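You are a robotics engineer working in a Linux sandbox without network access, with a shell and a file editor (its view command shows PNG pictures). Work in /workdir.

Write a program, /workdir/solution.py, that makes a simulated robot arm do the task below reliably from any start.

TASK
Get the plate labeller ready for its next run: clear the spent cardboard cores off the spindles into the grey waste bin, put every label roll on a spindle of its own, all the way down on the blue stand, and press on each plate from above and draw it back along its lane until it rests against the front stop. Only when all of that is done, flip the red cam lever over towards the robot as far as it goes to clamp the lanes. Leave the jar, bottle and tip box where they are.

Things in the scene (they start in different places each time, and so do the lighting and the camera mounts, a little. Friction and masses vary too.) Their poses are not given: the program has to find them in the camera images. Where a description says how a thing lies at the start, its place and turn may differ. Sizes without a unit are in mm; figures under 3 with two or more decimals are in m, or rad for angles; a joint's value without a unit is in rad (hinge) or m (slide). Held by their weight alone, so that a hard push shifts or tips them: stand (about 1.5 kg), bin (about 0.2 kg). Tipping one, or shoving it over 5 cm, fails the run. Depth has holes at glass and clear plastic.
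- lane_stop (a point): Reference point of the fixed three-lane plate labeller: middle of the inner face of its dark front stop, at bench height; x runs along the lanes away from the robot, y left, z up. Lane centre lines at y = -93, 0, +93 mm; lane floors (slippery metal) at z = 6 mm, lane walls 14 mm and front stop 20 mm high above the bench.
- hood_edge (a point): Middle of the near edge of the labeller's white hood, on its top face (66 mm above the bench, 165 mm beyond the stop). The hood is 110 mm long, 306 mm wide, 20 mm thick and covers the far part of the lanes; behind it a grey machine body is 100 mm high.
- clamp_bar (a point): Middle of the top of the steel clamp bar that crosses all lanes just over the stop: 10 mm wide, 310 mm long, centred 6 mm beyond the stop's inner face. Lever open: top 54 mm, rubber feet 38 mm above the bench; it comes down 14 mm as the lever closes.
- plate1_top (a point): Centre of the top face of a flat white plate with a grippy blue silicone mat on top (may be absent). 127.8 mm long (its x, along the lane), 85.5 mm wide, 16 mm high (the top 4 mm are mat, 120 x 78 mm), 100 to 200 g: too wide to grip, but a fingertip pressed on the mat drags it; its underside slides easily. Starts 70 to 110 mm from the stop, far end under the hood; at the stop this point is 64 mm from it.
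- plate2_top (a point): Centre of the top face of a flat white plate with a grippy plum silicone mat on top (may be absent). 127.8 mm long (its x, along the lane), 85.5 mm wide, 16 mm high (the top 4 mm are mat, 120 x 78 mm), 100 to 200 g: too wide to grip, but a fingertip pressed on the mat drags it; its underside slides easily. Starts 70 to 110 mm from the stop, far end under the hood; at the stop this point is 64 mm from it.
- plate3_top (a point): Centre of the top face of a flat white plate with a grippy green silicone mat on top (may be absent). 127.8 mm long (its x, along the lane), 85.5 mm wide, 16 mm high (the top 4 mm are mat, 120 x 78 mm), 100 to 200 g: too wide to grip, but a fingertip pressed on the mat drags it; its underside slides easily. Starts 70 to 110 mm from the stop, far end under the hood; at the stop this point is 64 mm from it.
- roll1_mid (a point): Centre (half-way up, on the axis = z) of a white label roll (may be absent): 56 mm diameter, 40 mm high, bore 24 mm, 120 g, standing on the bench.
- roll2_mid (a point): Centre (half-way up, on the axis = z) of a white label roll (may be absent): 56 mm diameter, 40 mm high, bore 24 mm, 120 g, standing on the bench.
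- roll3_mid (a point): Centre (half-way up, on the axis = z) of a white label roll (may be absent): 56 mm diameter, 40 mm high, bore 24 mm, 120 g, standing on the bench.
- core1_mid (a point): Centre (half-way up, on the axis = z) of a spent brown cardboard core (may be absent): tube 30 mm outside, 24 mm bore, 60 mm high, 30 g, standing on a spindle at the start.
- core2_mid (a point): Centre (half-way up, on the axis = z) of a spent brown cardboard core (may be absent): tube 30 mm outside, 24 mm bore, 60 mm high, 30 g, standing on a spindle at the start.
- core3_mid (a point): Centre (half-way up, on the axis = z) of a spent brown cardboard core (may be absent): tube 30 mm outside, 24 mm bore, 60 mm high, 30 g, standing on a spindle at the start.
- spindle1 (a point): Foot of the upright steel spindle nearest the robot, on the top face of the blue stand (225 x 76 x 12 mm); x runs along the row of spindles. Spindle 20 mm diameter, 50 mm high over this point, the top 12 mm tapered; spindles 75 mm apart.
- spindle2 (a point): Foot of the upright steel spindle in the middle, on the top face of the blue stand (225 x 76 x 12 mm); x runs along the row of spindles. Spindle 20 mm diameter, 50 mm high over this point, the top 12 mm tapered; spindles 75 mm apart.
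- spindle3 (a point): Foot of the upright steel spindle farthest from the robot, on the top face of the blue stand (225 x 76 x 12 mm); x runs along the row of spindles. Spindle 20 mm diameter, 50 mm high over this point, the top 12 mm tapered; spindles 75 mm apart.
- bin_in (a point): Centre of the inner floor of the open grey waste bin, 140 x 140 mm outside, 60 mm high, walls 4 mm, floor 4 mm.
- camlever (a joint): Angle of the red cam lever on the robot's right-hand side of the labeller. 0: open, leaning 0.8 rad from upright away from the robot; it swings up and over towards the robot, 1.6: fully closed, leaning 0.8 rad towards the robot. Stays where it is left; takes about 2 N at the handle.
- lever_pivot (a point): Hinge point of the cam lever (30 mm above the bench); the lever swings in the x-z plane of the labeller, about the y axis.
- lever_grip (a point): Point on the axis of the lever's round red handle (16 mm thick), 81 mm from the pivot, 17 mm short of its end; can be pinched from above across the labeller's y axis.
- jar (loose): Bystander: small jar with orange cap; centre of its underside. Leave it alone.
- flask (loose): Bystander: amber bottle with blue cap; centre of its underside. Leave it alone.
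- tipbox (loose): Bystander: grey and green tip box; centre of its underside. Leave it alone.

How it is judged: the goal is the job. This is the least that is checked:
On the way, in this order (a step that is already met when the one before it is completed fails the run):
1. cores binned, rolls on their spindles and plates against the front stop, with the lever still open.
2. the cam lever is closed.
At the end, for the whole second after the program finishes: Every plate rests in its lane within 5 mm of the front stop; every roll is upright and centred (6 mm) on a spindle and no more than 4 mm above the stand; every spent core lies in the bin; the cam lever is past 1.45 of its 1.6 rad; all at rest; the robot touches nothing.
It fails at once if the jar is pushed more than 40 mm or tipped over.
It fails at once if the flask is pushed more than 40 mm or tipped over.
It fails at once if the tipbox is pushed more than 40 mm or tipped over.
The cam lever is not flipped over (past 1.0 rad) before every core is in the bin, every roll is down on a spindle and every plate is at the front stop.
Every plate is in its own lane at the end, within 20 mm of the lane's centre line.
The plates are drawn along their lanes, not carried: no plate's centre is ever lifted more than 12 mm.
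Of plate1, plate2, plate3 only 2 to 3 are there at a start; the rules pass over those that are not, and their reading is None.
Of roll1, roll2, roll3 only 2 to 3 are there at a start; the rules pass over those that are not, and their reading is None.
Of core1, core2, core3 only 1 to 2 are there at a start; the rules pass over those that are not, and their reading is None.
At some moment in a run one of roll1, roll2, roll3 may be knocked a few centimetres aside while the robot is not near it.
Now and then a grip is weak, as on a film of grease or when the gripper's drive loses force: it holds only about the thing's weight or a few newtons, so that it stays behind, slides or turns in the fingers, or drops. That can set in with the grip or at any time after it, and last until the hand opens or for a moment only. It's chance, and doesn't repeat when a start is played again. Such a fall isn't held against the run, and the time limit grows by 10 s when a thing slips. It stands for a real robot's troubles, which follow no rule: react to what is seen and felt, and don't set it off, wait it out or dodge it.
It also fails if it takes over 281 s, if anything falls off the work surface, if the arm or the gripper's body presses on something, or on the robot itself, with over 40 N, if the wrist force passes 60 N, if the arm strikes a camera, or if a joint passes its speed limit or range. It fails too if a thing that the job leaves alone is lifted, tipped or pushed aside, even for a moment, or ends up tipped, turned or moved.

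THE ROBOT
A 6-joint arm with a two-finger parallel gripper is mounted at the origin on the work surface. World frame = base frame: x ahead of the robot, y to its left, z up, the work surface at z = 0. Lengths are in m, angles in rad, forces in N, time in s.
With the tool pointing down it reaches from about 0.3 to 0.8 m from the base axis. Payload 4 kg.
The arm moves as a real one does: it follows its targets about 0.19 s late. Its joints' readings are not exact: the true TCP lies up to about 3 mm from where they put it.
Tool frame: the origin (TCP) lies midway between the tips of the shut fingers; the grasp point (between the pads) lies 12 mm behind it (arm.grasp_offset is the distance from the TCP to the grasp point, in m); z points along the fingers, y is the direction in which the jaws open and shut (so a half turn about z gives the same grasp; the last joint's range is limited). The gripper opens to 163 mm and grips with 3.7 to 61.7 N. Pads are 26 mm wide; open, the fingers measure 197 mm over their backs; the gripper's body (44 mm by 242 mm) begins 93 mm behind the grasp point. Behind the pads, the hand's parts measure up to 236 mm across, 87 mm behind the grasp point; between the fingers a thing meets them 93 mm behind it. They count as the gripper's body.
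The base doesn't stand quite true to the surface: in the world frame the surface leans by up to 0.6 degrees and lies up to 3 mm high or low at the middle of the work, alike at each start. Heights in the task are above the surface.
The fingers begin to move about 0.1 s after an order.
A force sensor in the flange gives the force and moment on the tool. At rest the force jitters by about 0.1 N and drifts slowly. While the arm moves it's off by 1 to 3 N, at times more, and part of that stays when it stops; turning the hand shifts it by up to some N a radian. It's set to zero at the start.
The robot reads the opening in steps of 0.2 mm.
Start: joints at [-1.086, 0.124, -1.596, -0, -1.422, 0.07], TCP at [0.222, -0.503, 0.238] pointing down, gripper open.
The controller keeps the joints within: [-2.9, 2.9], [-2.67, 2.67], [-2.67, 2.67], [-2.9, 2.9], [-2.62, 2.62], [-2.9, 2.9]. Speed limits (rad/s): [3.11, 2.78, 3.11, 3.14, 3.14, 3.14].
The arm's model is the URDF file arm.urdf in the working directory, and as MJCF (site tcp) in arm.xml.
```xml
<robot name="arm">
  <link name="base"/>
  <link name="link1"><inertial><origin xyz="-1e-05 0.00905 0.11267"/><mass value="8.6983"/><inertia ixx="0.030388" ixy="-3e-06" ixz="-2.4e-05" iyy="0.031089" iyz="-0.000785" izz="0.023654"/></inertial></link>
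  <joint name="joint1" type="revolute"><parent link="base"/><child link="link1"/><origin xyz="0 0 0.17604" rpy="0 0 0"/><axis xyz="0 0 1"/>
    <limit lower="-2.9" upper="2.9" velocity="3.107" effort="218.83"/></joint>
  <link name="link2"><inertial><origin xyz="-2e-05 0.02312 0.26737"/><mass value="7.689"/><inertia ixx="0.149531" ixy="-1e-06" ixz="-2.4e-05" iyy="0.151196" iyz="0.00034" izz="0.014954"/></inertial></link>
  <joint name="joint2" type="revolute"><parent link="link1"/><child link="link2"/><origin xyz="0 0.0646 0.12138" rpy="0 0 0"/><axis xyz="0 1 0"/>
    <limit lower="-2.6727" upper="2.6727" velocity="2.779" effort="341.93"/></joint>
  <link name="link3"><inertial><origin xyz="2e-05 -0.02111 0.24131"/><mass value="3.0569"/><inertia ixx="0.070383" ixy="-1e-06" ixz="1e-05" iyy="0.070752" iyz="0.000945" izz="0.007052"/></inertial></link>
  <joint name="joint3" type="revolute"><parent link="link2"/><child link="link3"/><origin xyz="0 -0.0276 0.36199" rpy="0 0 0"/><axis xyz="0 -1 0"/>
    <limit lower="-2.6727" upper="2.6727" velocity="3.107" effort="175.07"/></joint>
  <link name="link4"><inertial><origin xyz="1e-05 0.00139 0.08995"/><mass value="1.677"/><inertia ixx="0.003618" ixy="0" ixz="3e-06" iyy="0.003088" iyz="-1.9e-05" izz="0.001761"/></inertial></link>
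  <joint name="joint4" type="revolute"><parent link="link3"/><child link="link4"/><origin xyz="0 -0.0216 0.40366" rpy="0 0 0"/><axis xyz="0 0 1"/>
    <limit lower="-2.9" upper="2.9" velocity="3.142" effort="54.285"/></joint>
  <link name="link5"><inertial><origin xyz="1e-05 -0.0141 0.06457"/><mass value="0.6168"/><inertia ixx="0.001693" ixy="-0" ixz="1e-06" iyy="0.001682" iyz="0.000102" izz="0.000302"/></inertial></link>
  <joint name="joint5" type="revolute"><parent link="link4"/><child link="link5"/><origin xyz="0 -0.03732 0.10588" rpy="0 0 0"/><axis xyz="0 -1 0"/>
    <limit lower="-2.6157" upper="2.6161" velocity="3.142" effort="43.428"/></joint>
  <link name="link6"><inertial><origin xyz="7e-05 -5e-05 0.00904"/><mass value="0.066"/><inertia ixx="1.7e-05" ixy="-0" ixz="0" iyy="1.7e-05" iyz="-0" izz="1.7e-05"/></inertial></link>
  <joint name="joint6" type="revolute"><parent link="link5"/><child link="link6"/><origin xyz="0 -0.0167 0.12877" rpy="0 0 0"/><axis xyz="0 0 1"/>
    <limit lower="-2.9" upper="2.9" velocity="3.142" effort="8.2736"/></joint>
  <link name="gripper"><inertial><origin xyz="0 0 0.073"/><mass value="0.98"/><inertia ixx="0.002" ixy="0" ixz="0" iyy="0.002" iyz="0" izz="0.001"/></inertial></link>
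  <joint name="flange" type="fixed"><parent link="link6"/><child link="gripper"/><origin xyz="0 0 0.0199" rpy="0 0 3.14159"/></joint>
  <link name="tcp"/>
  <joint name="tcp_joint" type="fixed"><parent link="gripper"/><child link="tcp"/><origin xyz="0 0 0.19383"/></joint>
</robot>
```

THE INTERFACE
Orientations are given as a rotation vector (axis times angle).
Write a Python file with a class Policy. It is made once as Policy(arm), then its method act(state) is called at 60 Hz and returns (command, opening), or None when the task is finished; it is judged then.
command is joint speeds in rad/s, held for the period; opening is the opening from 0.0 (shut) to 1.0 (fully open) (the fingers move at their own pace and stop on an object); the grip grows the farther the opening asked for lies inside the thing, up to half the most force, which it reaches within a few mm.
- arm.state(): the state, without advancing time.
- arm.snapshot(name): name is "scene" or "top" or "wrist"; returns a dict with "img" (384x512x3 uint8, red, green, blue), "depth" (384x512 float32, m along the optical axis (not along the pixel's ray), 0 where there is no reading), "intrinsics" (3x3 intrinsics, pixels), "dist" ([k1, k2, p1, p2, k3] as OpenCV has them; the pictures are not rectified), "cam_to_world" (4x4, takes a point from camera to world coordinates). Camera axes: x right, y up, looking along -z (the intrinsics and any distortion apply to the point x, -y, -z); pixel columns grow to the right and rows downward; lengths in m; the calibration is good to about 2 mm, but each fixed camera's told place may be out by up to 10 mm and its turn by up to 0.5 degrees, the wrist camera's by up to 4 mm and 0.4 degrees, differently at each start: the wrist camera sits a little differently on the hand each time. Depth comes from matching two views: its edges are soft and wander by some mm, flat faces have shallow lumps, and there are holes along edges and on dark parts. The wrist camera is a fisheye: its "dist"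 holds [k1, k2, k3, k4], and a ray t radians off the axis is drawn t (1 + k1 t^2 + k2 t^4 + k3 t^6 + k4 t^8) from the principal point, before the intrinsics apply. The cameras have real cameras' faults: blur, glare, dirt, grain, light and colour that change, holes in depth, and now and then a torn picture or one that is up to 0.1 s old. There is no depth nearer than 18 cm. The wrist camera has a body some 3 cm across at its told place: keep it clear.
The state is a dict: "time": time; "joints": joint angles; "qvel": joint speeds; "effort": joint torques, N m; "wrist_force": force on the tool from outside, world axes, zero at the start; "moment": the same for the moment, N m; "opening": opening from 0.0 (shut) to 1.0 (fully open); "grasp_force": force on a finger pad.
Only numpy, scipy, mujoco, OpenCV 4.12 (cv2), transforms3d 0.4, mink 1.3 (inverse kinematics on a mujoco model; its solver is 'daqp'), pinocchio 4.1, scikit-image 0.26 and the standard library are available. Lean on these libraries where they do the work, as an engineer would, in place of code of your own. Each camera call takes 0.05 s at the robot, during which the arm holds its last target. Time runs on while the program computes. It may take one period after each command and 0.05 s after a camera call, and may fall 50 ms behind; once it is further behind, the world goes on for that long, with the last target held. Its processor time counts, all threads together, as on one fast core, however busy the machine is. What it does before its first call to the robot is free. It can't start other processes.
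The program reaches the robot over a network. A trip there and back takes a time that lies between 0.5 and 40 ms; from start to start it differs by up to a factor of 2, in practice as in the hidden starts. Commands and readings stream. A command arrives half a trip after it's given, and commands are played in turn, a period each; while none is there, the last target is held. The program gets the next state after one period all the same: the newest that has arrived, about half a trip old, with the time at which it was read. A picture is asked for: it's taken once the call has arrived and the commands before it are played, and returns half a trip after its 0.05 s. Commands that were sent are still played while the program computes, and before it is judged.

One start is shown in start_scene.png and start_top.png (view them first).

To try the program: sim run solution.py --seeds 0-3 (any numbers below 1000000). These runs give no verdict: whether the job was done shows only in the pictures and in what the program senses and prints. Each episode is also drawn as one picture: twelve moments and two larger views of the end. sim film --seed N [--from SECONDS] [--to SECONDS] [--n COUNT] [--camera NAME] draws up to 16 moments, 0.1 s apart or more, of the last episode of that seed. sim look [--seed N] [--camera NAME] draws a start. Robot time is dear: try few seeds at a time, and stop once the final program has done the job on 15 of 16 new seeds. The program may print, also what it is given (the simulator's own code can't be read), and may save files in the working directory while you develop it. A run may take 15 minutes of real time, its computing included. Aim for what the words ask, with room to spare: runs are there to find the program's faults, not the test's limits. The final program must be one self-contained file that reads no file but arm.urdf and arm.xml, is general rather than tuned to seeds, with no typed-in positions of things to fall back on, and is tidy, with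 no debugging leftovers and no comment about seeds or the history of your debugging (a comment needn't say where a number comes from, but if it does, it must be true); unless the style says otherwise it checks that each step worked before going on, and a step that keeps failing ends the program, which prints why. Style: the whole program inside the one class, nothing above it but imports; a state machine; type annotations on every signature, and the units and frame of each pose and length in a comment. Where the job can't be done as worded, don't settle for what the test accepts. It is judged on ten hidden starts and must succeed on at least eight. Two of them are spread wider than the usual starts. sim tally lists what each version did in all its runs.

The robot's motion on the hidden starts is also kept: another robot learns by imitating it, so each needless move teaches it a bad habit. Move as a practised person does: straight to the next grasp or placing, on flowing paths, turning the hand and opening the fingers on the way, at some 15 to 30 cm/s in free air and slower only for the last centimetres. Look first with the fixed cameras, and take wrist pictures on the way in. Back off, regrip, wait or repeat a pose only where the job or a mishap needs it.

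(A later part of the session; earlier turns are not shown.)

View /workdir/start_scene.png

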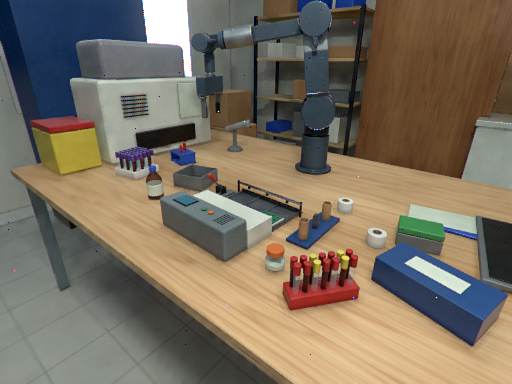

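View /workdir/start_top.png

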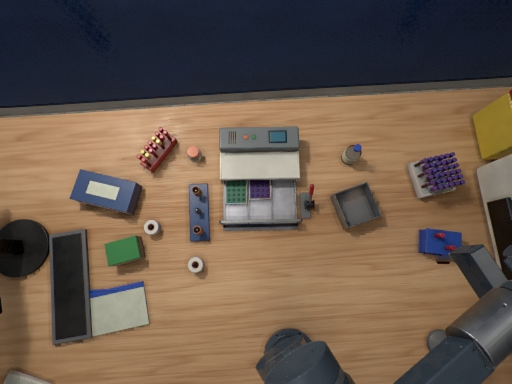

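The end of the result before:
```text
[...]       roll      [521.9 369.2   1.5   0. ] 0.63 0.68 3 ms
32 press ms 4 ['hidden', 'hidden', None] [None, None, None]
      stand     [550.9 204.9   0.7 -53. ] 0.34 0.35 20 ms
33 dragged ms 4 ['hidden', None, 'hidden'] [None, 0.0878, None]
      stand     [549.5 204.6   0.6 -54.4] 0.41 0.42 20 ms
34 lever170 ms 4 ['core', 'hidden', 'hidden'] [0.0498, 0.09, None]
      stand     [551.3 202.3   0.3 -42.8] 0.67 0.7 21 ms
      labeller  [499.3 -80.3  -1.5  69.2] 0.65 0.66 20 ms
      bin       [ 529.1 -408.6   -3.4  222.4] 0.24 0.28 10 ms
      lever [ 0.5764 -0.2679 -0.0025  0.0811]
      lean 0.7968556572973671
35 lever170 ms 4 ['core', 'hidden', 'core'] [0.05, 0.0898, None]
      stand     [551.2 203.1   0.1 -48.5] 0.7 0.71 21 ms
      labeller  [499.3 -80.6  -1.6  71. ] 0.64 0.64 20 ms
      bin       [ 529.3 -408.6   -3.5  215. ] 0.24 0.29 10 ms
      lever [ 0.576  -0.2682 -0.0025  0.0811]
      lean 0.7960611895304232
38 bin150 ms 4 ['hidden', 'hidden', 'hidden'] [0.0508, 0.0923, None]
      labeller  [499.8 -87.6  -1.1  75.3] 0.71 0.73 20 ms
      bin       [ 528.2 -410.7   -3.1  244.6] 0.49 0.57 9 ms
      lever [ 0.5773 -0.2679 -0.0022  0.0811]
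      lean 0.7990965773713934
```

```bash
cd /workdir; cat > dev/ed.py <<'E'
class Ed:
    def __init__(s,f='/workdir/solution.py'): s.f=f; s.t=open(f).read()
    def rep(s,a,b):
        assert s.t.count(a)==1,(s.t.count(a),a); s.t=s.t.replace(a,b)
    def between(s,a,b,new):
        assert s.t.count(a)==1,(s.t.count(a),a); i=s.t.index(a); j=s.t.index(b,i+1); s.t=s.t[:i]+new+s.t[j:]
    def save(s): open(s.f,'w').write(s.t)
E
python - <<'E'
import sys; sys.path.insert(0,'dev'); from ed import Ed
e=Ed()
e.between('''        if shot.camera == "top":
            return "core"''','    def _cores_in_bin','''        if shot.camera == "top":
            return "core" if np.mean(height[radius < 0.021] > 0.032) > 0.4 else None
        ring = height[(radius > 0.018) & (radius < 0.025)]
        if len(ring) > 50 and np.mean(np.abs(ring - self.STAND_TOP - self.ROLL_HEIGHT) < 0.004) > 0.7:
            return "roll"
        rim = np.count_nonzero((radius < 0.018) & (np.abs(height - self.SPINDLE_TOP - 0.010) < 0.005))
        tip = np.count_nonzero((radius < 0.008) & (np.abs(height - self.SPINDLE_TOP + 0.004) < 0.007))
        beside = np.count_nonzero((radius > 0.014) & (height > 0.025))
        if rim > 12 and np.count_nonzero((radius > 0.022) & (height > 0.025)) < 12:
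            return "core"
        return None if tip > 8 and beside < 6 else "hidden"

''')
e.rep('''"roll" if fully down, "core", None, or it is "hidden"."""''','''"roll" if fully down, "core", None, or "unclear"."""''')
e.t=e.t.replace('"hidden"','"unclear"')
e.rep('''0.0025 if thing.shape in ("labeller", "bin") else 0.0015''','''0.0025 if thing.shape in ("labeller", "bin") else 0.0015''')
e.rep("if shown < 0.3 or fit","if shown < 0.4 or fit")
e.save()
E
cat > dev/wrap.py <<'E'
import sys, pickle, time, numpy as np
sys.path.insert(0,'/workdir')
import solution
np.set_printoptions(precision=4,suppress=True,linewidth=200)
class Policy(solution.Policy):
    VERBOSE=True
    def __init__(self,arm):
        super().__init__(arm); self.log=[]; self.shots=[]; self.st=''; self.notes=[]
        for n in [n for n in ('_survey','_pull_core','_pick','_bin_core','_mount_roll','_search','_draw_plate','_close_lever','_stand_up','_inspect') if hasattr(self,n)]: self.hook(n)
    def note(self,*a): self.notes.append('%.2f '%self.now['time']+' '.join(str(x) for x in a))
    def hook(self,n):
        f=getattr(self,n)
        def g():
            self.st=n; self.note('==',n,self.spindles,[(t.shape,t.place[:2].round(3).tolist()) for t in self.loose],{k:round(v,4) for k,v in self.plates.items()},self.lean); return (yield from f())
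        setattr(self,n,g)
    def _shoot(self,cam,frames=1):
        s=super()._shoot(cam,frames); r=dict(s.raw); r.update(cam=cam,tag='%.1f %s'%(self.now['time'],self.st),before=self.now,pose=s.pose,bench=s.bench,drift=s.drift); self.shots.append(r)
        self.note('  shot',len(self.shots)-1,cam,'hand',self.hand[:4],'drift',s.drift); return s
    def _match(self,shot,layers,*a):
        r=super()._match(shot,layers,*a)
        self.note('     match',[k for k,v in self.SHAPES.items() if v[0]==layers[0]],r[0],round(r[1],2),round(r[2],2)); return r
    def _plate_gap(self,shot,lane):
        r=super()._plate_gap(shot,lane); self.note('     gap',lane,r); return r
    def _cores_in_bin(self,*a):
        r=super()._cores_in_bin(*a); self.note('     inbin',r); return r
    def _see_lever(self,shot):
        r=super()._see_lever(shot); self.note('     lever',r,self.lever.place,self.lean); return r
    def _failed(self,w):
        self.note('FAILED',w); super()._failed(w)
    def dump(self):
        fn='data/r%d'%(time.time_ns()//1000%10**9); print(fn,'mount',np.median(self.mount_fixes,0)*1e3 if self.mount_fixes else None,'topfix',self.top_fix*1e3,'matfix',self.mat_fix,'lean',self.lean,self.spindles,self.binned)
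        open(fn+'.txt','w').write('\n'.join(self.notes))
        pickle.dump(dict(log=self.log,shots=self.shots,relief=self.relief,top_fix=self.top_fix,things={k:getattr(self,k).place for k in ('labeller','stand','bin','lever') if getattr(self,k)}),open(fn+'.pkl','wb'))
    def act(self,s):
        try: r=super().act(s)
        except Exception:
            import traceback; print(traceback.format_exc()); r=None
        if r is None: self.dump(); return None
        self.log.append((s,self.lead.copy(),self.hand.copy(),self.gap,self.st,self.rest_force.copy())); return r
E
sim run dev/wrap.py --seeds 1
```

```text
seed 1: ran (40.33 s, 0.51 s of it while the program computed)
  peaks (forces smoothed over 0.04 s; joint_speed as a share of its limit): {'wrist_N': 7.38, 'joint_speed': 0.36}
  printed:
    38.5 s: the roll is not down on its spindle
    Stopped in state 'search': todo
    data/r20001244 mount [ 2.9961  2.8209 -0.0326] topfix [ 11.3881 -15.7499] matfix None lean 0.8 ['roll', 'roll', None] 2
seed 1 drawn, picture: /workdir/pics/film_10_1.png
1 run
```

```bash
cd /workdir; cat data/r20001244.txt; cat > dev/plot.py <<'E'
from u import *
import sys
d=load(sys.argv[1]); L=d['log']; t=np.array([l[0]['time'] for l in L]); H=np.array([l[2] for l in L]); C=np.array([l[1] for l in L])
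F=np.array([l[0]['wrist_force']-l[5] for l in L]); G=np.array([l[0]['grasp_force'] for l in L]); O=np.array([l[0]['opening']*163 for l in L])
t0=float(sys.argv[2]) if len(sys.argv)>2 else 0; t1=float(sys.argv[3]) if len(sys.argv)>3 else t[-1]
V=np.r_[0,0,np.linalg.norm(H[2:,:3]-H[:-2,:3],axis=1)/np.maximum(t[2:]-t[:-2],1e-3)]
rows=[]
for name,ys,lo,hi,step in [('speed',[V],0,0.35,0.1),('z hand/lead',[H[:,2],C[:,2]],0,0.25,0.05),('F xyz',F.T,-15,15,5),('grip N, opening mm',[G,O],0,100,20),('yaw tilt',[H[:,3],H[:,4]],-1.6,1.6,0.8)]:
    im=np.full((220,1900,3),255,np.uint8)
    for v in np.arange(lo,hi+1e-9,step): y=int(210-200*(v-lo)/(hi-lo)); im[y]=220; cv2.putText(im,'%.2f'%v,(0,y),0,0.35,(0,0,0))
    for v in np.arange(np.ceil(t0),t1,1 if t1-t0<30 else 2): x=int(1900*(v-t0)/(t1-t0)); im[:,x]=220; cv2.putText(im,'%d'%v,(x,218),0,0.35,(0,0,0))
    for y,c in zip(ys,[(0,0,200),(0,150,0),(200,0,0)]): cv2.polylines(im,[np.c_[1900*(t-t0)/(t1-t0),210-200*(np.clip(y,lo,hi)-lo)/(hi-lo)].astype(np.int32)],False,c)
    cv2.putText(im,name,(50,15),0,0.5,(0,0,0)); rows.append(im)
cv2.imwrite('pics/a.png',np.vstack(rows))
E
python dev/plot.py data/r20001244.pkl
```

View /workdir/pics/a.png

View /workdir/pics/film_10_1.png

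```text
0.00 == _survey [] [] {} 0.8
0.00   shot 0 wrist hand [ 0.2216 -0.5033  0.2382 -1.156 ] drift [0. 0. 0. 0.]
0.00   shot 1 top hand [ 0.2216 -0.5033  0.2382 -1.156 ] drift [0. 0. 0. 0.]
0.00      match ['labeller'] [ 0.4918 -0.0706 -0.0107  0.0967] 0.9 0.94
0.00      match ['labeller'] [ 0.4915 -0.0668 -0.0107  0.082 ] 0.85 0.91
0.00      match ['stand'] [ 0.5377  0.2209 -0.0065 -0.0364] 0.73 0.86
0.00      match ['stand'] [ 0.5376  0.2208 -0.0065 -0.0289] 0.72 0.86
0.00      match ['bin'] [ 0.5215 -0.3947 -0.0151  0.2746] 0.67 0.89
0.00      match ['bin'] [ 0.5212 -0.3949 -0.0151  0.2668] 0.64 0.86
0.00      match ['roll'] [ 0.3614 -0.3572 -0.0152  0.    ] 0.89 0.91
0.00      match ['roll'] [ 0.3834  0.3394 -0.0054  0.    ] 0.82 0.9
0.00      match ['roll'] [ 0.5085  0.3813 -0.0044  0.    ] 0.84 0.89
0.00      gap 0.093 0.08200000000000007
0.00      gap 0.0 0.09300000000000008
0.00      gap -0.093 None
0.00 == _pull_core ['core', None, 'core'] [('roll', [0.361, -0.357]), ('roll', [0.383, 0.339]), ('roll', [0.508, 0.381])] {0.093: 0.082, 0.0: 0.093} 0.8
3.31   shot 2 wrist hand [ 0.4175  0.088   0.1535 -0.2355] drift [0.0114 0.0114 0.0014 0.0157]
3.31      match ['stand'] [ 0.5491  0.2037  0.0007 -0.051 ] 0.77 0.77
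3.88   shot 3 wrist hand [ 0.4642  0.2029  0.1351 -0.0609] drift [0.0061 0.0061 0.0028 0.0072]
3.88      match ['stand'] [ 0.5497  0.2054  0.0007 -0.0472] 0.81 0.82
4.22   shot 4 wrist hand [ 0.4725  0.2135  0.1055 -0.0447] drift [0.0004 0.0004 0.0046 0.001 ]
4.22      match ['stand'] [ 0.549   0.2049  0.0008 -0.051 ] 0.77 0.78
5.90 == _bin_core [None, None, 'core'] [('roll', [0.373, -0.373]), ('roll', [0.395, 0.324]), ('roll', [0.52, 0.366])] {0.093: 0.082, 0.0: 0.093} 0.8
8.12   shot 5 wrist hand [ 0.5188 -0.2954  0.1211 -0.0503] drift [0.0108 0.0108 0.0001 0.    ]
8.12      match ['bin'] [ 0.5286 -0.4099 -0.0016  0.2308] 0.57 0.73
9.93   shot 6 wrist hand [ 0.5273 -0.4347  0.0854 -0.0802] drift [0.0006 0.0006 0.006  0.0001]
9.93      inbin 0.2893772893772894
9.93 == _pull_core [None, None, 'core'] [('roll', [0.373, -0.373]), ('roll', [0.395, 0.324]), ('roll', [0.52, 0.366])] {0.093: 0.082, 0.0: 0.093} 0.8
12.18   shot 7 wrist hand [ 0.6022  0.0593  0.1395 -0.0567] drift [0.0108 0.0108 0.0002 0.0006]
12.18      match ['stand'] [ 0.5492  0.2047  0.0009 -0.0438] 0.36 0.36
12.77   shot 8 wrist hand [ 0.6216  0.1891  0.1357 -0.0475] drift [0.0057 0.0057 0.0026 0.0008]
12.77      match ['stand'] [ 0.5484  0.2048  0.001  -0.038 ] 0.46 0.47
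13.10   shot 9 wrist hand [ 0.6254  0.2007  0.1048 -0.0497] drift [0.0002 0.0002 0.0047 0.0001]
13.10      match ['stand'] [ 0.5484  0.2049  0.0011 -0.0369] 0.39 0.39
14.78 == _bin_core [None, None, None] [('roll', [0.373, -0.373]), ('roll', [0.395, 0.324]), ('roll', [0.52, 0.366])] {0.093: 0.082, 0.0: 0.093} 0.8
16.80   shot 10 wrist hand [ 0.5534 -0.2437  0.1215 -0.0473] drift [0.0107 0.0107 0.0001 0.    ]
16.80      match ['bin'] [ 0.529  -0.4081 -0.0015  0.2435] 0.45 0.56
18.58   shot 11 wrist hand [ 0.53   -0.3825  0.0857 -0.0458] drift [0.0006 0.0006 0.006  0.    ]
18.58      inbin 0.31153388822829964
18.58 == _pick [None, None, None] [('roll', [0.373, -0.373]), ('roll', [0.395, 0.324]), ('roll', [0.52, 0.366])] {0.093: 0.082, 0.0: 0.093} 0.8
19.32   shot 12 wrist hand [ 0.478  -0.381   0.1231 -0.4938] drift [0.009  0.009  0.0007 0.0511]
19.32      match ['roll'] [ 0.3698 -0.3724 -0.0021 -0.0477] 0.28 0.29
20.02   shot 13 wrist hand [ 0.3812 -0.3748  0.1043 -1.2689] drift [0.0046 0.0046 0.0026 0.0265]
20.02      match ['roll'] [ 0.368  -0.3749 -0.0032 -0.0477] 0.87 0.88
20.36   shot 14 wrist hand [ 0.3736 -0.3744  0.0698 -1.3297] drift [0.0008 0.0008 0.0055 0.0013]
20.36      match ['roll'] [ 0.3679 -0.3752 -0.0032 -0.0477] 0.87 0.88
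21.77 == _mount_roll [None, None, None] [('roll', [0.395, 0.324]), ('roll', [0.52, 0.366])] {0.093: 0.082, 0.0: 0.093} 0.8
23.93   shot 15 wrist hand [ 0.4543  0.0891  0.1022 -0.3095] drift [0.012  0.012  0.0008 0.0234]
23.93      match ['stand'] [ 0.5469  0.203   0.0013 -0.0479] 0.72 0.72
26.29   shot 16 wrist hand [ 0.4744  0.2086  0.0692 -0.0475] drift [0.0008 0.0008 0.007  0.    ]
26.29      match ['stand'] [ 0.5465  0.205   0.0012 -0.0439] 0.73 0.74
26.29 == _pick ['roll', None, None] [('roll', [0.395, 0.324]), ('roll', [0.52, 0.366])] {0.093: 0.082, 0.0: 0.093} 0.8
26.93   shot 17 wrist hand [0.455  0.2418 0.112  0.2708] drift [0.0085 0.0085 0.0002 0.0485]
26.93      match ['roll'] [ 0.395   0.3284  0.0011 -0.0459] 0.17 0.17
27.62   shot 18 wrist hand [0.4009 0.3202 0.1096 1.0353] drift [0.0049 0.0049 0.0017 0.0264]
27.62      match ['roll'] [ 0.3922  0.3278  0.0012 -0.0459] 0.9 0.91
27.96   shot 19 wrist hand [0.3953 0.3245 0.0739 1.0936] drift [0.0004 0.0004 0.0051 0.0011]
27.96      match ['roll'] [ 0.3927  0.3276  0.0012 -0.0459] 0.88 0.89
29.38 == _mount_roll ['roll', None, None] [('roll', [0.52, 0.366])] {0.093: 0.082, 0.0: 0.093} 0.8
30.18   shot 20 wrist hand [0.4667 0.2727 0.1034 0.5556] drift [0.0115 0.0115 0.0013 0.0515]
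30.18      match ['stand'] [ 0.5458  0.2062  0.0012 -0.0479] 0.62 0.62
32.57   shot 21 wrist hand [ 0.5471  0.2052  0.0693 -0.0461] drift [0.0008 0.0008 0.0071 0.    ]
32.57      match ['stand'] [ 0.5469  0.2052  0.0013 -0.0412] 0.53 0.53
32.57 == _pick ['roll', 'roll', None] [('roll', [0.52, 0.366])] {0.093: 0.082, 0.0: 0.093} 0.8
33.08   shot 22 wrist hand [0.5434 0.2357 0.1118 0.1287] drift [0.0101 0.0101 0.001  0.0414]
33.08      match ['roll'] [ 0.5193  0.3671  0.0022 -0.0453] 0.73 0.75
33.68   shot 23 wrist hand [0.5232 0.3541 0.1082 0.7469] drift [0.0064 0.0064 0.0023 0.0261]
33.68      match ['roll'] [ 0.5173  0.3685  0.0021 -0.0453] 0.89 0.91
34.02   shot 24 wrist hand [0.5218 0.3662 0.0769 0.807 ] drift [0.0006 0.0006 0.0051 0.0014]
34.02      match ['roll'] [ 0.5173  0.3686  0.0021 -0.0453] 0.9 0.91
35.47 == _mount_roll ['roll', 'roll', None] [] {0.093: 0.082, 0.0: 0.093} 0.8
36.13   shot 25 wrist hand [0.5592 0.3038 0.0923 0.4677] drift [0.0124 0.0124 0.003  0.0438]
36.13      match ['stand'] [ 0.5458  0.2069  0.0013 -0.0522] 0.35 0.35
38.50   shot 26 wrist hand [ 0.6221  0.2019  0.0693 -0.0453] drift [0.0008 0.0008 0.0072 0.    ]
38.50      match ['stand'] [ 0.5477  0.2051  0.0014 -0.0439] 0.27 0.27
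38.50 FAILED the roll is not down on its spindle
38.50 == _search ['roll', 'roll', None] [] {0.093: 0.082, 0.0: 0.093} 0.8
```

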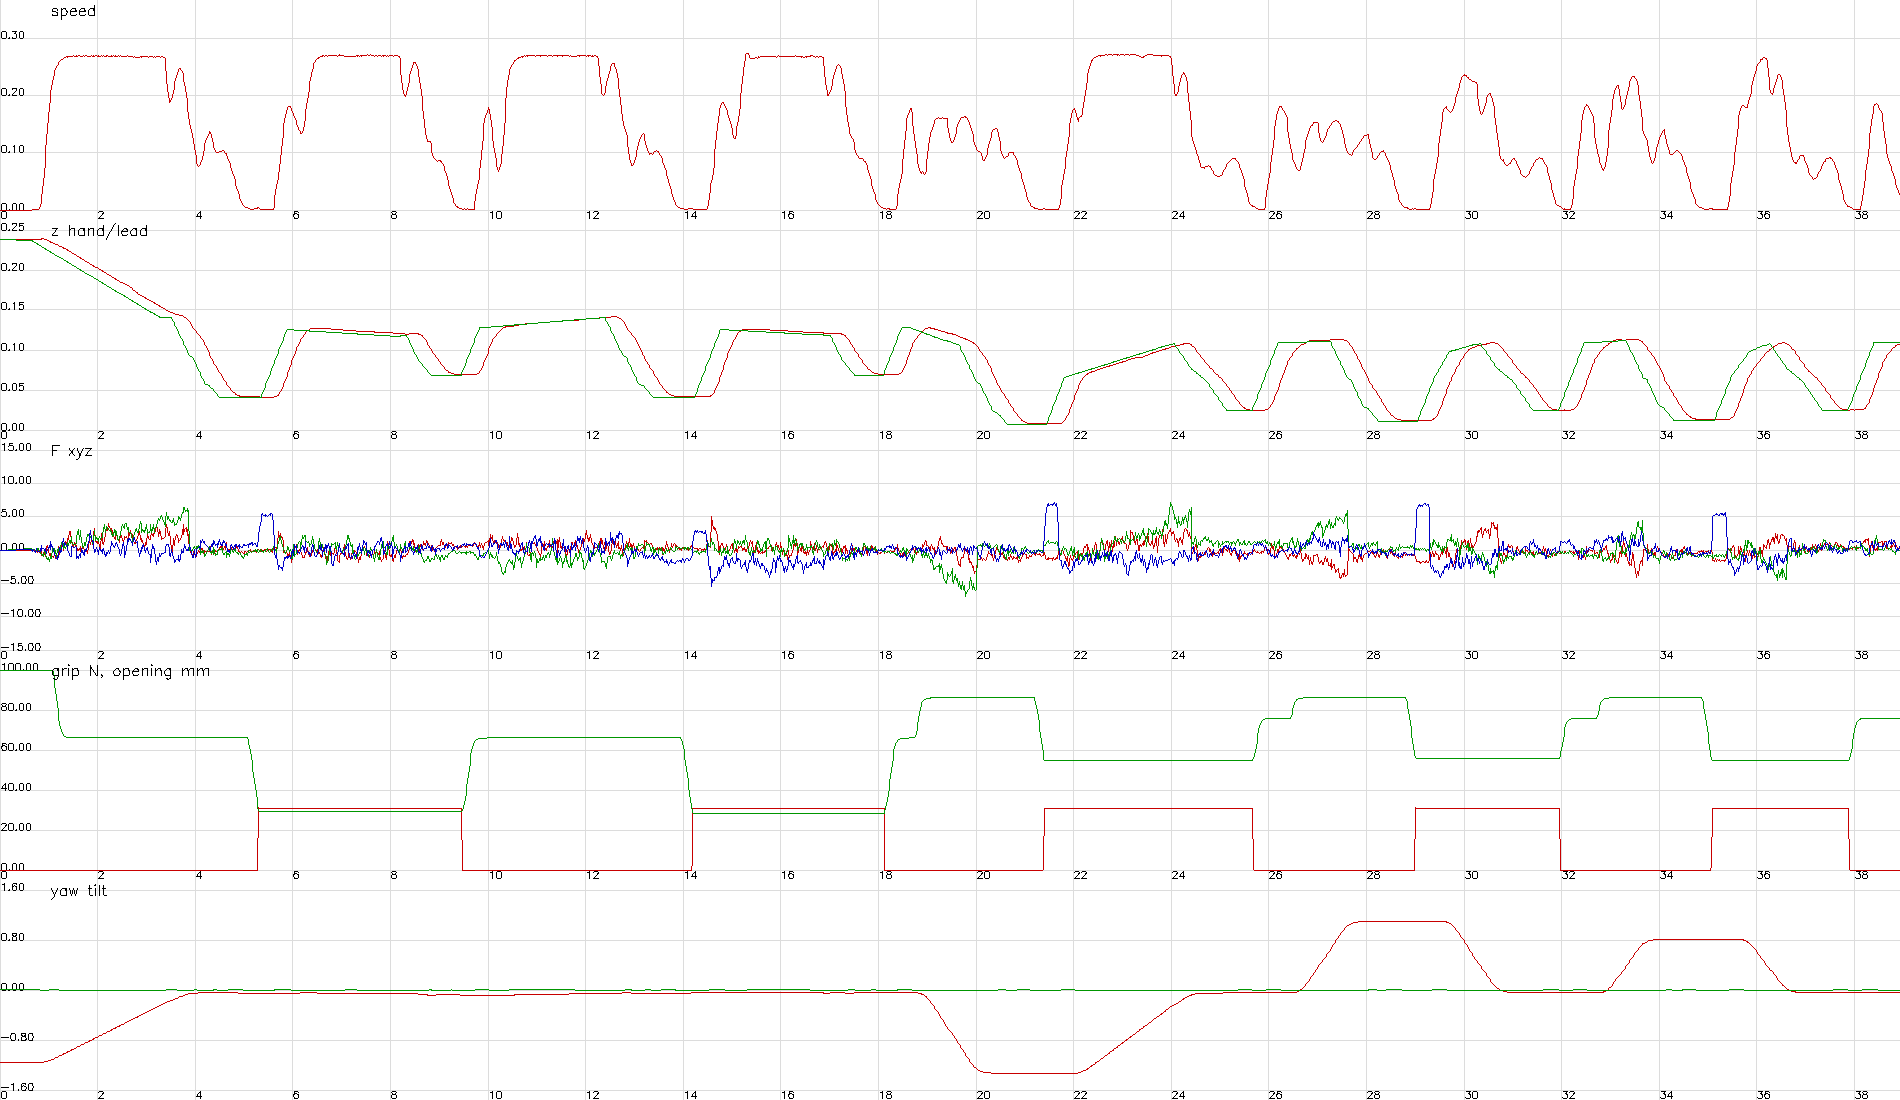

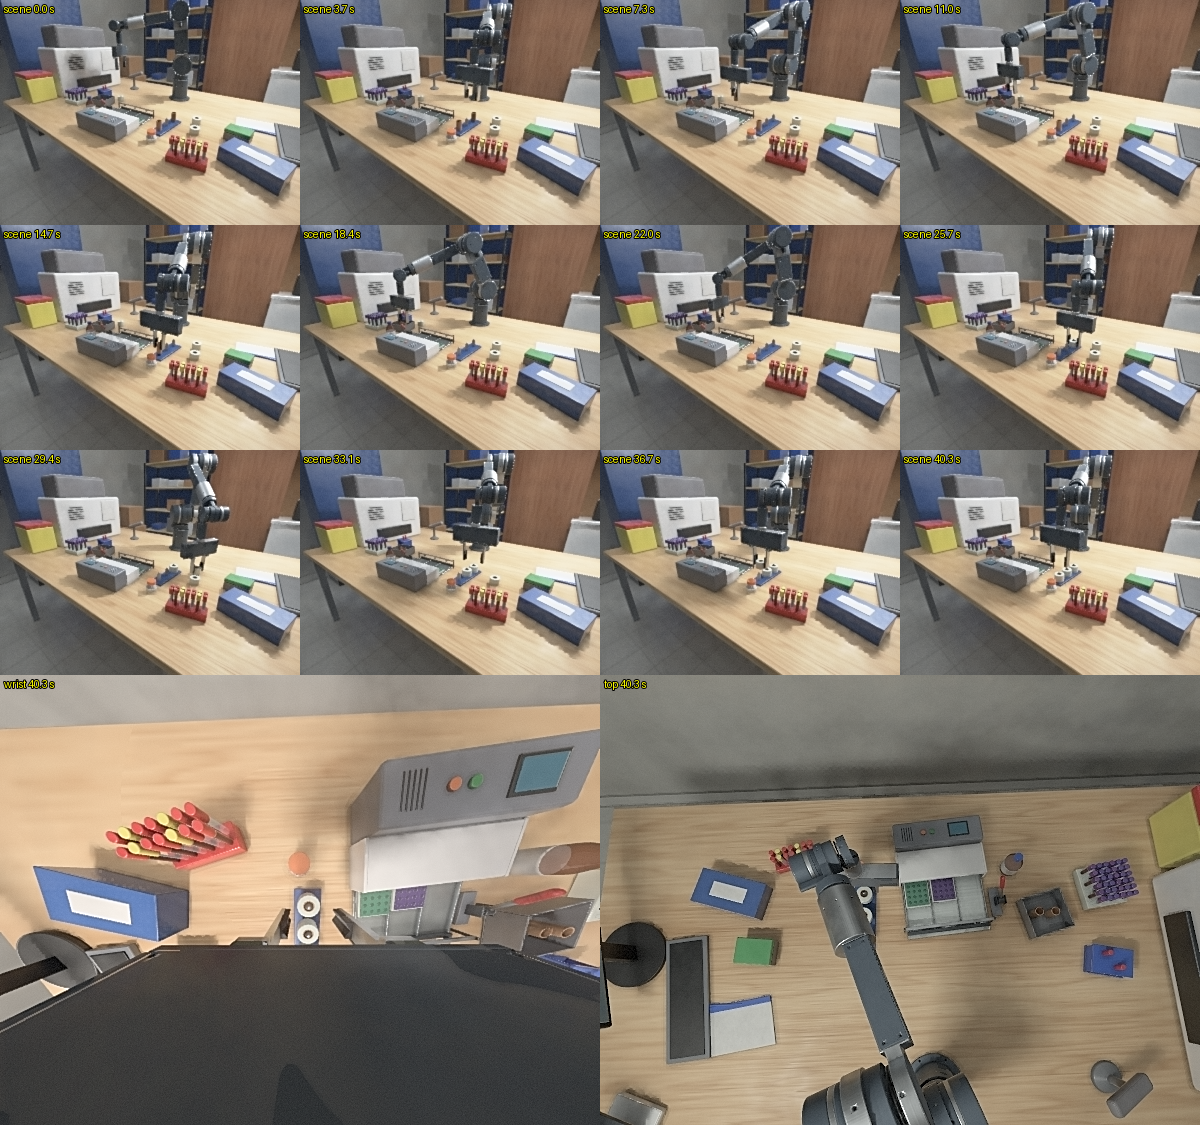

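```bash
cd /workdir; cat > dev/a.py <<'E'
from u import *
d=load('data/r20001244.pkl'); L=d['log']
for l in L:
    t=l[0]['time']
    if 21.15<t<21.5 or 24.2<t<24.5 or 25.3<t<25.8 : print(round(t,2),round(l[3]*1e3,2),round(l[0]['opening']*163,2),round(l[0]['grasp_force'],1),l[0]['wrist_force'].round(1),l[2][:3])
cv2.imwrite('pics/a.png',cv2.resize(hcol(d['relief'][::-1,::-1],0,0.04),None,fx=6,fy=6,interpolation=0))
E
python dev/a.py
```

View /workdir/pics/a.png

```text
21.16 48.0 86.02 0.0 [-0.3 -0.6  0.1] [ 0.3684 -0.3753  0.0079]
21.18 48.0 86.02 0.0 [-0.1 -0.4 -0.1] [ 0.3684 -0.3754  0.0078]
21.19 48.0 86.02 0.0 [-0.2 -0.4  0.3] [ 0.3685 -0.3754  0.0078]
21.21 48.0 85.18 0.0 [-0.3 -0.6  0.4] [ 0.3685 -0.3755  0.0078]
21.23 48.0 83.84 0.0 [-0.4 -0.7 -0.1] [ 0.3686 -0.3755  0.0078]
21.24 48.0 81.66 0.0 [-0.1 -0.6  0.4] [ 0.3686 -0.3755  0.0078]
21.26 48.0 79.31 0.0 [-0.3 -0.4  0.2] [ 0.3686 -0.3755  0.0078]
21.27 48.0 76.63 0.0 [-0.3 -0.2  0.3] [ 0.3686 -0.3756  0.0078]
21.29 48.0 73.78 0.0 [-0.2 -0.3  0.4] [ 0.3686 -0.3756  0.0078]
21.31 48.0 70.92 0.0 [-0.4 -0.5  0.4] [ 0.3686 -0.3756  0.0078]
21.32 48.0 67.74 0.0 [-0.4 -0.4  0.3] [ 0.3686 -0.3756  0.0078]
21.34 48.0 64.72 0.0 [-0.6 -0.3  0.1] [ 0.3686 -0.3756  0.0078]
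21.36 48.0 61.54 0.0 [-0.4 -0.3  0. ] [ 0.3686 -0.3756  0.0077]
21.38 48.0 58.35 0.1 [-0.5 -0.6  0.3] [ 0.3686 -0.3755  0.0077]
21.39 48.0 55.33 3.2 [0.2 0.5 0.8] [ 0.3686 -0.3755  0.0077]
21.41 48.0 54.83 30.9 [-0.   0.5  2.7] [ 0.3686 -0.3755  0.0076]
21.43 48.0 54.83 30.9 [-0.7  0.4  5.5] [ 0.3686 -0.3755  0.0076]
21.44 48.0 54.83 30.8 [-1.   0.8  6.5] [ 0.3686 -0.3756  0.0076]
21.46 48.0 54.83 30.8 [-1.1  1.   7.3] [ 0.3686 -0.3755  0.0076]
21.48 48.0 54.83 30.8 [-0.8  1.1  7.5] [ 0.3686 -0.3755  0.0076]
21.49 48.0 54.83 30.8 [-1.   0.9  7.2] [ 0.3686 -0.3756  0.0076]
24.21 53.63 54.83 30.8 [ 1.7  3.5 -0.3] [0.4655 0.1531 0.1068]
24.23 53.63 54.83 30.8 [ 1.2  4.6 -0.6] [0.4663 0.157  0.1071]
24.24 53.63 54.83 30.8 [ 2.7  3.7 -0.5] [0.4671 0.1609 0.1074]
24.26 53.63 54.83 30.8 [2.7 4.3 0.3] [0.4679 0.1648 0.1077]
24.27 53.63 54.83 30.8 [3.5 4.4 0.4] [0.4687 0.1687 0.108 ]
24.29 53.63 54.83 30.8 [ 3.6  4.8 -0.1] [0.4695 0.1725 0.1081]
24.31 53.63 54.83 30.8 [ 3.5  4.1 -0.3] [0.4703 0.1762 0.1083]
24.32 53.63 54.83 30.8 [ 3.1  3.8 -0.6] [0.4711 0.1797 0.1083]
24.34 53.63 54.83 30.8 [ 3.4  3.1 -0.5] [0.4718 0.183  0.1082]
24.36 53.63 54.83 30.8 [ 2.5  4.9 -1.3] [0.4724 0.1861 0.108 ]
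24.38 53.63 54.83 30.8 [ 3.   5.8 -0.3] [0.4728 0.189  0.1077]
24.39 53.63 54.83 30.8 [ 2.1  5.  -1.1] [0.4731 0.1916 0.1073]
24.41 53.63 54.83 30.8 [ 2.9  6.2 -0.9] [0.4733 0.1938 0.1066]
24.43 53.63 54.83 30.8 [ 2.9  4.9 -0.6] [0.4734 0.1958 0.1059]
24.44 53.63 54.83 30.8 [ 2.4  5.5 -0.1] [0.4734 0.1976 0.1049]
24.46 53.63 54.83 30.8 [ 2.6  5.3 -0. ] [0.4735 0.1992 0.1039]
24.48 53.63 54.83 30.8 [ 2.9  5.8 -0.9] [0.4737 0.2006 0.1027]
24.49 53.63 54.83 30.8 [ 3.7  6.4 -0.8] [0.4738 0.2018 0.1014]
25.31 53.63 54.83 30.8 [ 2.6  5.  -0.4] [0.4742 0.2085 0.041 ]
25.32 53.63 54.83 30.8 [ 2.7  5.4 -0.3] [0.4741 0.2084 0.0396]
25.34 53.63 54.83 30.8 [ 2.   5.5 -1. ] [0.4741 0.2084 0.0381]
25.36 53.63 54.83 30.8 [ 2.3  5.9 -1.7] [0.474  0.2084 0.0367]
25.38 53.63 54.83 30.8 [ 1.6  5.9 -1.4] [0.4739 0.2083 0.0353]
25.39 53.63 54.83 30.8 [ 1.2  5.3 -0.7] [0.4739 0.2083 0.0341]
25.41 53.63 54.83 30.8 [ 2.3  5.  -0.8] [0.4738 0.2083 0.0328]
25.43 53.63 54.83 30.8 [ 1.6  5.6 -0.4] [0.4738 0.2083 0.0317]
25.44 53.63 54.83 30.8 [ 2.   5.2 -0.8] [0.4737 0.2082 0.0306]
25.46 53.63 54.83 30.8 [ 2.2  5.2 -1.3] [0.4736 0.2082 0.0296]
25.48 53.63 54.83 30.8 [ 2.4  5.7 -1.1] [0.4736 0.2082 0.0287]
25.49 53.63 54.83 30.8 [ 2.4  5.2 -1.7] [0.4735 0.2081 0.0279]
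25.51 53.63 54.83 30.8 [ 2.6  5.8 -1.9] [0.4735 0.2081 0.0272]
25.52 53.63 54.83 30.8 [ 2.4  5.2 -1.6] [0.4735 0.2081 0.0266]
25.54 53.63 54.83 30.8 [ 2.3  5.  -1.9] [0.4735 0.2081 0.0261]
25.56 53.63 54.83 30.8 [ 2.4  5.2 -1.6] [0.4736 0.2081 0.0257]
25.57 76.0 54.83 30.8 [ 2.1  5.5 -1. ] [0.4736 0.2082 0.0254]
25.59 76.0 54.83 30.8 [ 2.1  5.7 -1. ] [0.4737 0.2082 0.0252]
25.61 76.0 54.83 30.8 [ 2.4  5.6 -0.8] [0.4737 0.2082 0.025 ]
25.62 76.0 54.83 30.8 [ 2.5  5.1 -1.2] [0.4738 0.2083 0.0249]
25.64 76.0 54.83 30.8 [ 2.4  5.2 -1. ] [0.4739 0.2084 0.0249]
25.66 76.0 54.83 30.8 [ 2.2  5.3 -0.9] [0.474  0.2084 0.0249]
25.68 76.0 54.83 30.8 [ 2.5  5.3 -1.1] [0.4741 0.2084 0.0249]
25.69 76.0 55.67 0.0 [2.7 5.5 0.2] [0.4742 0.2085 0.0249]
25.71 76.0 57.18 0.0 [3.  5.7 0.4] [0.4743 0.2086 0.0249]
25.73 76.0 59.19 0.0 [2.7 5.6 0.4] [0.4743 0.2086 0.0249]
25.74 76.0 61.54 0.0 [2.5 5.3 0.2] [0.4744 0.2086 0.0249]
25.76 76.0 64.22 0.0 [2.5 5.4 0.4] [0.4744 0.2086 0.0249]
25.77 76.0 67.07 0.0 [2.6 5.6 0.6] [0.4744 0.2086 0.0249]
25.79 76.0 69.75 0.0 [2.6 5.5 0.2] [0.4744 0.2086 0.0249]
```

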